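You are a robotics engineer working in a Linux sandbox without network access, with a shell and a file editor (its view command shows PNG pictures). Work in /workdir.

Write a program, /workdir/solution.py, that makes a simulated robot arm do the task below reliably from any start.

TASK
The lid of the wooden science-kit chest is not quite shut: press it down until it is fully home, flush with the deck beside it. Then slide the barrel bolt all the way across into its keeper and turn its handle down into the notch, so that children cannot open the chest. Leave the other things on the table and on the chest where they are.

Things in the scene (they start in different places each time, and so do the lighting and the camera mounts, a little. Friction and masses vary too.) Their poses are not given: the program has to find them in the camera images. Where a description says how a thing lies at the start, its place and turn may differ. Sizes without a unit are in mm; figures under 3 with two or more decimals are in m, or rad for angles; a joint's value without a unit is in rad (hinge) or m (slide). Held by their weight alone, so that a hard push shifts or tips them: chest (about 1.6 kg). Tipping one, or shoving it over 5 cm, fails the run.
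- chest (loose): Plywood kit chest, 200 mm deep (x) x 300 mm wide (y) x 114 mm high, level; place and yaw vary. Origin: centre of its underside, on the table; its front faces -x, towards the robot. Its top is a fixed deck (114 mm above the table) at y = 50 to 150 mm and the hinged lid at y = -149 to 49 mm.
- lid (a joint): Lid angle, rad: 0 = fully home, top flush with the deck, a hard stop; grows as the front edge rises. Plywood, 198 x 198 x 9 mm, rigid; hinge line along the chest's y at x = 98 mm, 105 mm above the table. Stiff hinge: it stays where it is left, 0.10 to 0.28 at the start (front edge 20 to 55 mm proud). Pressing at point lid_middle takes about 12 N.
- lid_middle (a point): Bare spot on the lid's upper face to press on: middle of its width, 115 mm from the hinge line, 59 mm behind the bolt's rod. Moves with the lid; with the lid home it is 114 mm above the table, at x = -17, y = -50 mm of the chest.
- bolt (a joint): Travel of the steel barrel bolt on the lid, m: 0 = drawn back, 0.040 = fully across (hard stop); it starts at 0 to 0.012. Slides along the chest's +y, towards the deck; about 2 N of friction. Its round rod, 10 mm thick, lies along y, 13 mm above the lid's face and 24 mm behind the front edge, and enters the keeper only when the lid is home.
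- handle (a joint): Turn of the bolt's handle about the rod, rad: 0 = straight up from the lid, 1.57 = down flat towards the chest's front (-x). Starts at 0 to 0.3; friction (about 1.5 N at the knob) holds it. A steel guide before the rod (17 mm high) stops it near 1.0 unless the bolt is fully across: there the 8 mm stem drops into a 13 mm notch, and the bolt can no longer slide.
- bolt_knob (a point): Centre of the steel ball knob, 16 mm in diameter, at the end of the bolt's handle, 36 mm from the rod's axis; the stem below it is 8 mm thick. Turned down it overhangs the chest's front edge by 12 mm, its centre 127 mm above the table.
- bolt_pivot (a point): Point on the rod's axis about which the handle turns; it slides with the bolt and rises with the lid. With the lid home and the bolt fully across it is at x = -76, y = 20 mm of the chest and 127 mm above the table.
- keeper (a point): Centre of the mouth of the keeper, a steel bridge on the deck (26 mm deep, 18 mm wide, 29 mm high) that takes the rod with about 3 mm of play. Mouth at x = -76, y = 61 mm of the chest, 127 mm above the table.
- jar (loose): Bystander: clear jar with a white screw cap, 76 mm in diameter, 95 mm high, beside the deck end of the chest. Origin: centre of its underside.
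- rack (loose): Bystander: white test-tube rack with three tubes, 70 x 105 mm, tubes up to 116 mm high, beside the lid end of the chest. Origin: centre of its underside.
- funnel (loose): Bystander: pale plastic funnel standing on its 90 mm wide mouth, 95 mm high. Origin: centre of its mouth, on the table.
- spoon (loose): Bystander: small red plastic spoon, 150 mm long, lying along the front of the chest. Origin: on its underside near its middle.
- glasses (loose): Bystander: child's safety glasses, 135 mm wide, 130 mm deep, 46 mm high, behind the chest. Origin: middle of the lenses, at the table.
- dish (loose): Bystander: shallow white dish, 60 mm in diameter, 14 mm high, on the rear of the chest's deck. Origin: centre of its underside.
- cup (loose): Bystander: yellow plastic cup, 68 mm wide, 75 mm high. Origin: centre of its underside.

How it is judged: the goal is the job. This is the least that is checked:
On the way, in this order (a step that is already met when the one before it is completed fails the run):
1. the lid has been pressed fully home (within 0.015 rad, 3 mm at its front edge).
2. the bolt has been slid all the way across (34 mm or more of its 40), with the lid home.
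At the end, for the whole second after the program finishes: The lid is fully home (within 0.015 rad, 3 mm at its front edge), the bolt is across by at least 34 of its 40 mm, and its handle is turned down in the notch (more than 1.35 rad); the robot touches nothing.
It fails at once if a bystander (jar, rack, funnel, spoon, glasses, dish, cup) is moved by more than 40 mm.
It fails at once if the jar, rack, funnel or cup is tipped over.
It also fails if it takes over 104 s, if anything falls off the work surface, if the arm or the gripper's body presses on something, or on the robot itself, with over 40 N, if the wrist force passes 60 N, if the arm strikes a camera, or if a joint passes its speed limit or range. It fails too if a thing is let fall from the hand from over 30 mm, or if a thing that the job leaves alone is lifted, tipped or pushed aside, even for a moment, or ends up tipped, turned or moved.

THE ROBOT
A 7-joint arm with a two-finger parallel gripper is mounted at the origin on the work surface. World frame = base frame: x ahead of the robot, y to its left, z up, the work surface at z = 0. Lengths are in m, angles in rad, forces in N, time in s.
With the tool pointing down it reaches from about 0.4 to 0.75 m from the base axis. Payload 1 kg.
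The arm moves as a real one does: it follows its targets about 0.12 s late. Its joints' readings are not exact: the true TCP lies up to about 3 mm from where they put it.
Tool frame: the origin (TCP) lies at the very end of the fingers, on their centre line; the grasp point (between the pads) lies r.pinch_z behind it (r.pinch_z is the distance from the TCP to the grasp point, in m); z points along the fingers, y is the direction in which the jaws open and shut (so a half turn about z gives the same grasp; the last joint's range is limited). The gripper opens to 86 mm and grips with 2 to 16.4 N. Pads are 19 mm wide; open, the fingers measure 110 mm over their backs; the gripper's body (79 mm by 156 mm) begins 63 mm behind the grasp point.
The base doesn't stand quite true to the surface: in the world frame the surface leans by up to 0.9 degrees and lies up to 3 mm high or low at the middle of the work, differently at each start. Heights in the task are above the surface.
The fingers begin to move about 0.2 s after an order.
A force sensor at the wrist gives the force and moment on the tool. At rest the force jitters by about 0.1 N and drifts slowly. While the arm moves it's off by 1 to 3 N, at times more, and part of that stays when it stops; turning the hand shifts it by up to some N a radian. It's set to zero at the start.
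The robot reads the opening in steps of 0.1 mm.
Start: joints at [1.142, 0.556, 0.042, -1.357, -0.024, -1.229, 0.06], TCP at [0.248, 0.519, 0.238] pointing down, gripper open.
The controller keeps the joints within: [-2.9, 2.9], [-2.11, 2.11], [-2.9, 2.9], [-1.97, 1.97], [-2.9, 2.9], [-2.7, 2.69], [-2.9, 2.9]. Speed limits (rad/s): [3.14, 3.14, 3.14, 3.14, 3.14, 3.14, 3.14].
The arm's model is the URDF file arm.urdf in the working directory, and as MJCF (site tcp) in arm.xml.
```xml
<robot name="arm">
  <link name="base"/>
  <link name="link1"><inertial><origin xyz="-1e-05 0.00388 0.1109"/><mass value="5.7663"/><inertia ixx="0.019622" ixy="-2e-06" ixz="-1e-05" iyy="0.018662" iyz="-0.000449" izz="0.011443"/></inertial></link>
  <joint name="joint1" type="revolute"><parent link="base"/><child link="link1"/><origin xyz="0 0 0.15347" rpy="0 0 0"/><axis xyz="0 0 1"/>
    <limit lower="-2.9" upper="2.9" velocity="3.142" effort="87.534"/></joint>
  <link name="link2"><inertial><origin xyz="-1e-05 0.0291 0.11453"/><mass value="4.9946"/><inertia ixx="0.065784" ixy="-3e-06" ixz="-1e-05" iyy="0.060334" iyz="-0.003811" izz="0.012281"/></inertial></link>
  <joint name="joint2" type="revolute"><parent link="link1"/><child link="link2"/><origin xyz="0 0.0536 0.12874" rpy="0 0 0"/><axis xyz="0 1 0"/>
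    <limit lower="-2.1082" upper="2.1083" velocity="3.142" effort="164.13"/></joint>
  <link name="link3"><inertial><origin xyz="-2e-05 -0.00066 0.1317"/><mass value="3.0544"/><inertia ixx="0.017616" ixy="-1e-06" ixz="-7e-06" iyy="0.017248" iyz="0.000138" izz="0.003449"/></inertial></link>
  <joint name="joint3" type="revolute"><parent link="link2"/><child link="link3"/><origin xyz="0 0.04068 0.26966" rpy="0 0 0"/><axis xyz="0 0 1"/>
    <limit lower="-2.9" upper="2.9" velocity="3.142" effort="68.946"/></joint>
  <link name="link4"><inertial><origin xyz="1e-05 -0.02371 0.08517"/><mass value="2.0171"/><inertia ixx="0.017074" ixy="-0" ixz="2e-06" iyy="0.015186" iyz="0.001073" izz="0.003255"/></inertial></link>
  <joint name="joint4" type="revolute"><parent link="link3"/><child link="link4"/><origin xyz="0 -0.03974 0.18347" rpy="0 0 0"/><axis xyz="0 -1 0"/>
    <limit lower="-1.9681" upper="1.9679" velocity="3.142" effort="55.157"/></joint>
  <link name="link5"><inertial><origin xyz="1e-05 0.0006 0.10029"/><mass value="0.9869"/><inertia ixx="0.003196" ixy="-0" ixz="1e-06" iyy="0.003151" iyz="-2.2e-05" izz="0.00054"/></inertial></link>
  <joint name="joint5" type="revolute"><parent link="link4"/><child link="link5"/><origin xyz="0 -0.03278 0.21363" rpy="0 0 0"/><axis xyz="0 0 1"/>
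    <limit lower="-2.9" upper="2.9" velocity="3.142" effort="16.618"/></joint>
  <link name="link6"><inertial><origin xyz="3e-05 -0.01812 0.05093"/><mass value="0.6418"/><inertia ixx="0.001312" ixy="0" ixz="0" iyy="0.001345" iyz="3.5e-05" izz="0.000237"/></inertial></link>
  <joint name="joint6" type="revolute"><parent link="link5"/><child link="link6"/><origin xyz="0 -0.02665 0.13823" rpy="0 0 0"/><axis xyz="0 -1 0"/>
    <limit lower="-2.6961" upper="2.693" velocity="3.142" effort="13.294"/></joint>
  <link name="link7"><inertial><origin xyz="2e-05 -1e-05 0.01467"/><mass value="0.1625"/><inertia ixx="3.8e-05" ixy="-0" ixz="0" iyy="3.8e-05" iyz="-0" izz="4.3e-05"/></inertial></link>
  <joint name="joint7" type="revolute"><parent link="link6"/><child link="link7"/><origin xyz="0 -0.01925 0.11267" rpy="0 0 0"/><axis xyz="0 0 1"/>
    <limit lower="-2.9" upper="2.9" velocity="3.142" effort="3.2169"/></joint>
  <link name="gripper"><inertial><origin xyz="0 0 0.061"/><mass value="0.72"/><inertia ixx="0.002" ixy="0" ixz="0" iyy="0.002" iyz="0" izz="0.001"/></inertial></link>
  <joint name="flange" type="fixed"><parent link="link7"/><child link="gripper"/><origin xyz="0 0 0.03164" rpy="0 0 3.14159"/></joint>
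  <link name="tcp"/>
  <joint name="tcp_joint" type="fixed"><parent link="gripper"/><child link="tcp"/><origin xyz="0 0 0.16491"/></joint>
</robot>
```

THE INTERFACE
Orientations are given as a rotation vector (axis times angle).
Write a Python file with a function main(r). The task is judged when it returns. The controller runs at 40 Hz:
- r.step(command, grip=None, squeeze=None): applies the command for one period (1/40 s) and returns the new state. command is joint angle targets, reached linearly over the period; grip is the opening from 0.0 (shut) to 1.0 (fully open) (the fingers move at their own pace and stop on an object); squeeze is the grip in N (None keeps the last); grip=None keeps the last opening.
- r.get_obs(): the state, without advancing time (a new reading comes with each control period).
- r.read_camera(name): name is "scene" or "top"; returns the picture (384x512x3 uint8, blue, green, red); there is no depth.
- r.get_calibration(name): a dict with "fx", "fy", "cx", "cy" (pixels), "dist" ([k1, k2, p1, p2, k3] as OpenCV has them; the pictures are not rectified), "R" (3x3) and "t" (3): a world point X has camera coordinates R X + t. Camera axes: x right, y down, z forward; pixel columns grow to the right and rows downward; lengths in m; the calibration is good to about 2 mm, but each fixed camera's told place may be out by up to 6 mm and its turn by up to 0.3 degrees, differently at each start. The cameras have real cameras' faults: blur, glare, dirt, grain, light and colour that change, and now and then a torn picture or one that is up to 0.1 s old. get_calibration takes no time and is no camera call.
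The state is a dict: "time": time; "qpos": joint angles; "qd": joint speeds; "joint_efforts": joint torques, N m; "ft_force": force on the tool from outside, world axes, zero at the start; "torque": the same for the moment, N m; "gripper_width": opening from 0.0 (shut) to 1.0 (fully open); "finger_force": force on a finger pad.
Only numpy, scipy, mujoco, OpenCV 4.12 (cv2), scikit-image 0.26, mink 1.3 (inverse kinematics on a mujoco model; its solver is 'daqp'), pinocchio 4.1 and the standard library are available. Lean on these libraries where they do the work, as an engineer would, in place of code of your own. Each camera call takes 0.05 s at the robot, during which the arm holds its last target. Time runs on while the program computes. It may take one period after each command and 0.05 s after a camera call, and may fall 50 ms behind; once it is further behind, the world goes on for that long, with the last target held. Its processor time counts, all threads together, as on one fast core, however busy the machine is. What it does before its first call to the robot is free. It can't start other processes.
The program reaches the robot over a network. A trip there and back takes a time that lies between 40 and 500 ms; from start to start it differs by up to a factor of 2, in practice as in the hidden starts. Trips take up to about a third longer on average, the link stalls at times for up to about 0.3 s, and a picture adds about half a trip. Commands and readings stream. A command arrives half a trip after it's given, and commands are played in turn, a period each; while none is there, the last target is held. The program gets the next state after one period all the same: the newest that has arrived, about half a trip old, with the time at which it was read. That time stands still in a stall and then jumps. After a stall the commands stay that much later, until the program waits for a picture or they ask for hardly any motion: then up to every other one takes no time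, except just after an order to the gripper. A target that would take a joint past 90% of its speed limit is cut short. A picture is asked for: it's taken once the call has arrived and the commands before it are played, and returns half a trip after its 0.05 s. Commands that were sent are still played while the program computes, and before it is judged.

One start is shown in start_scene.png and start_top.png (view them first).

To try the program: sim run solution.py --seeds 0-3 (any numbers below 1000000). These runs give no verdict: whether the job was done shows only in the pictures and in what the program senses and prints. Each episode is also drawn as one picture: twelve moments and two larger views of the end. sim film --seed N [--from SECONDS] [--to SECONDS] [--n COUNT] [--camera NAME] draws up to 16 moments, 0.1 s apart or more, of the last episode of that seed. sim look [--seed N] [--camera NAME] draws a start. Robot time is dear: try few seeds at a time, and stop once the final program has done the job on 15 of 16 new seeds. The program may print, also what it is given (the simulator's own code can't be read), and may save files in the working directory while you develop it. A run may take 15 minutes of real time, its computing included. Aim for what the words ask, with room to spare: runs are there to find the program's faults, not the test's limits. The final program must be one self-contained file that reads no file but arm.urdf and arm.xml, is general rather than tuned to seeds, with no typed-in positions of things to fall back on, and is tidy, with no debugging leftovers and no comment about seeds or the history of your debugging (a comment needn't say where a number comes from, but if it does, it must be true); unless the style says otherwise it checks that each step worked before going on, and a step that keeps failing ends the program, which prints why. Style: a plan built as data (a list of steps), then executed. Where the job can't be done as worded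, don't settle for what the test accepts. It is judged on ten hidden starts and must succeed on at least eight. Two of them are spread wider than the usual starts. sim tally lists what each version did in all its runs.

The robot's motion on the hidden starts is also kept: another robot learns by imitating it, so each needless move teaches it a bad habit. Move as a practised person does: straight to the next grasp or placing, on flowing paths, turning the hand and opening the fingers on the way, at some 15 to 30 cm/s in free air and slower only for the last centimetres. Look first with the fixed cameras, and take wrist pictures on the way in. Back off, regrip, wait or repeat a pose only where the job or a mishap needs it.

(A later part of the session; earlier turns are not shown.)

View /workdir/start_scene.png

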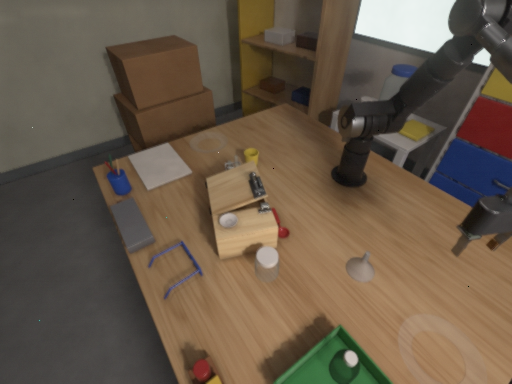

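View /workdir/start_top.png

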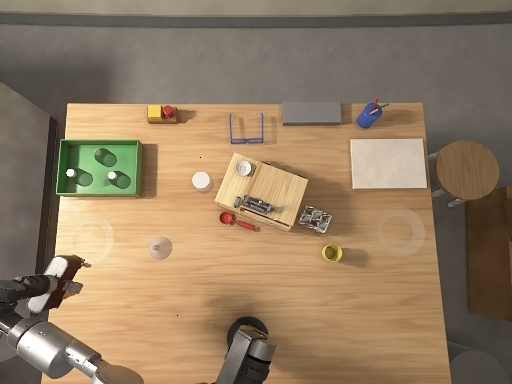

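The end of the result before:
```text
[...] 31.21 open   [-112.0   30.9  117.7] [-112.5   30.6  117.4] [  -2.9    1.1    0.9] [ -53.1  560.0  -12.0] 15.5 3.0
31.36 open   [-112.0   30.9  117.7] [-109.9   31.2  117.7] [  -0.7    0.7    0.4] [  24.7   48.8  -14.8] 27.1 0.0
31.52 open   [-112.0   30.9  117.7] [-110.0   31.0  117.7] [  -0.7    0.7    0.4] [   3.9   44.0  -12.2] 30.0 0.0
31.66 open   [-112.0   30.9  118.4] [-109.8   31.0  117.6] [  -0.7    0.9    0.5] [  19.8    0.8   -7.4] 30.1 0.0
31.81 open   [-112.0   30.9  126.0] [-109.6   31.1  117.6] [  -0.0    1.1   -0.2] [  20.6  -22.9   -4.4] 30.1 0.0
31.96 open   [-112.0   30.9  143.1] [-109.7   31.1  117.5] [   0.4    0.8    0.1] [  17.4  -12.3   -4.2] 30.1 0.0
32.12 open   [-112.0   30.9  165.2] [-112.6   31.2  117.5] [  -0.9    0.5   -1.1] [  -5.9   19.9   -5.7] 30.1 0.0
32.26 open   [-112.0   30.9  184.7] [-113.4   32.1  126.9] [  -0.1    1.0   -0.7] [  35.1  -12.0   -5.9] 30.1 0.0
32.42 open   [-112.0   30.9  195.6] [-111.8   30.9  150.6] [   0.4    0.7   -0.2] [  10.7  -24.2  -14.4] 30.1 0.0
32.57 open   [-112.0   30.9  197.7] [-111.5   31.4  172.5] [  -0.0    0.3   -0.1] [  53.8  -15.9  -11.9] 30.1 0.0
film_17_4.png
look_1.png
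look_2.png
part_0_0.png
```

View /workdir/pics/film_17_4.png

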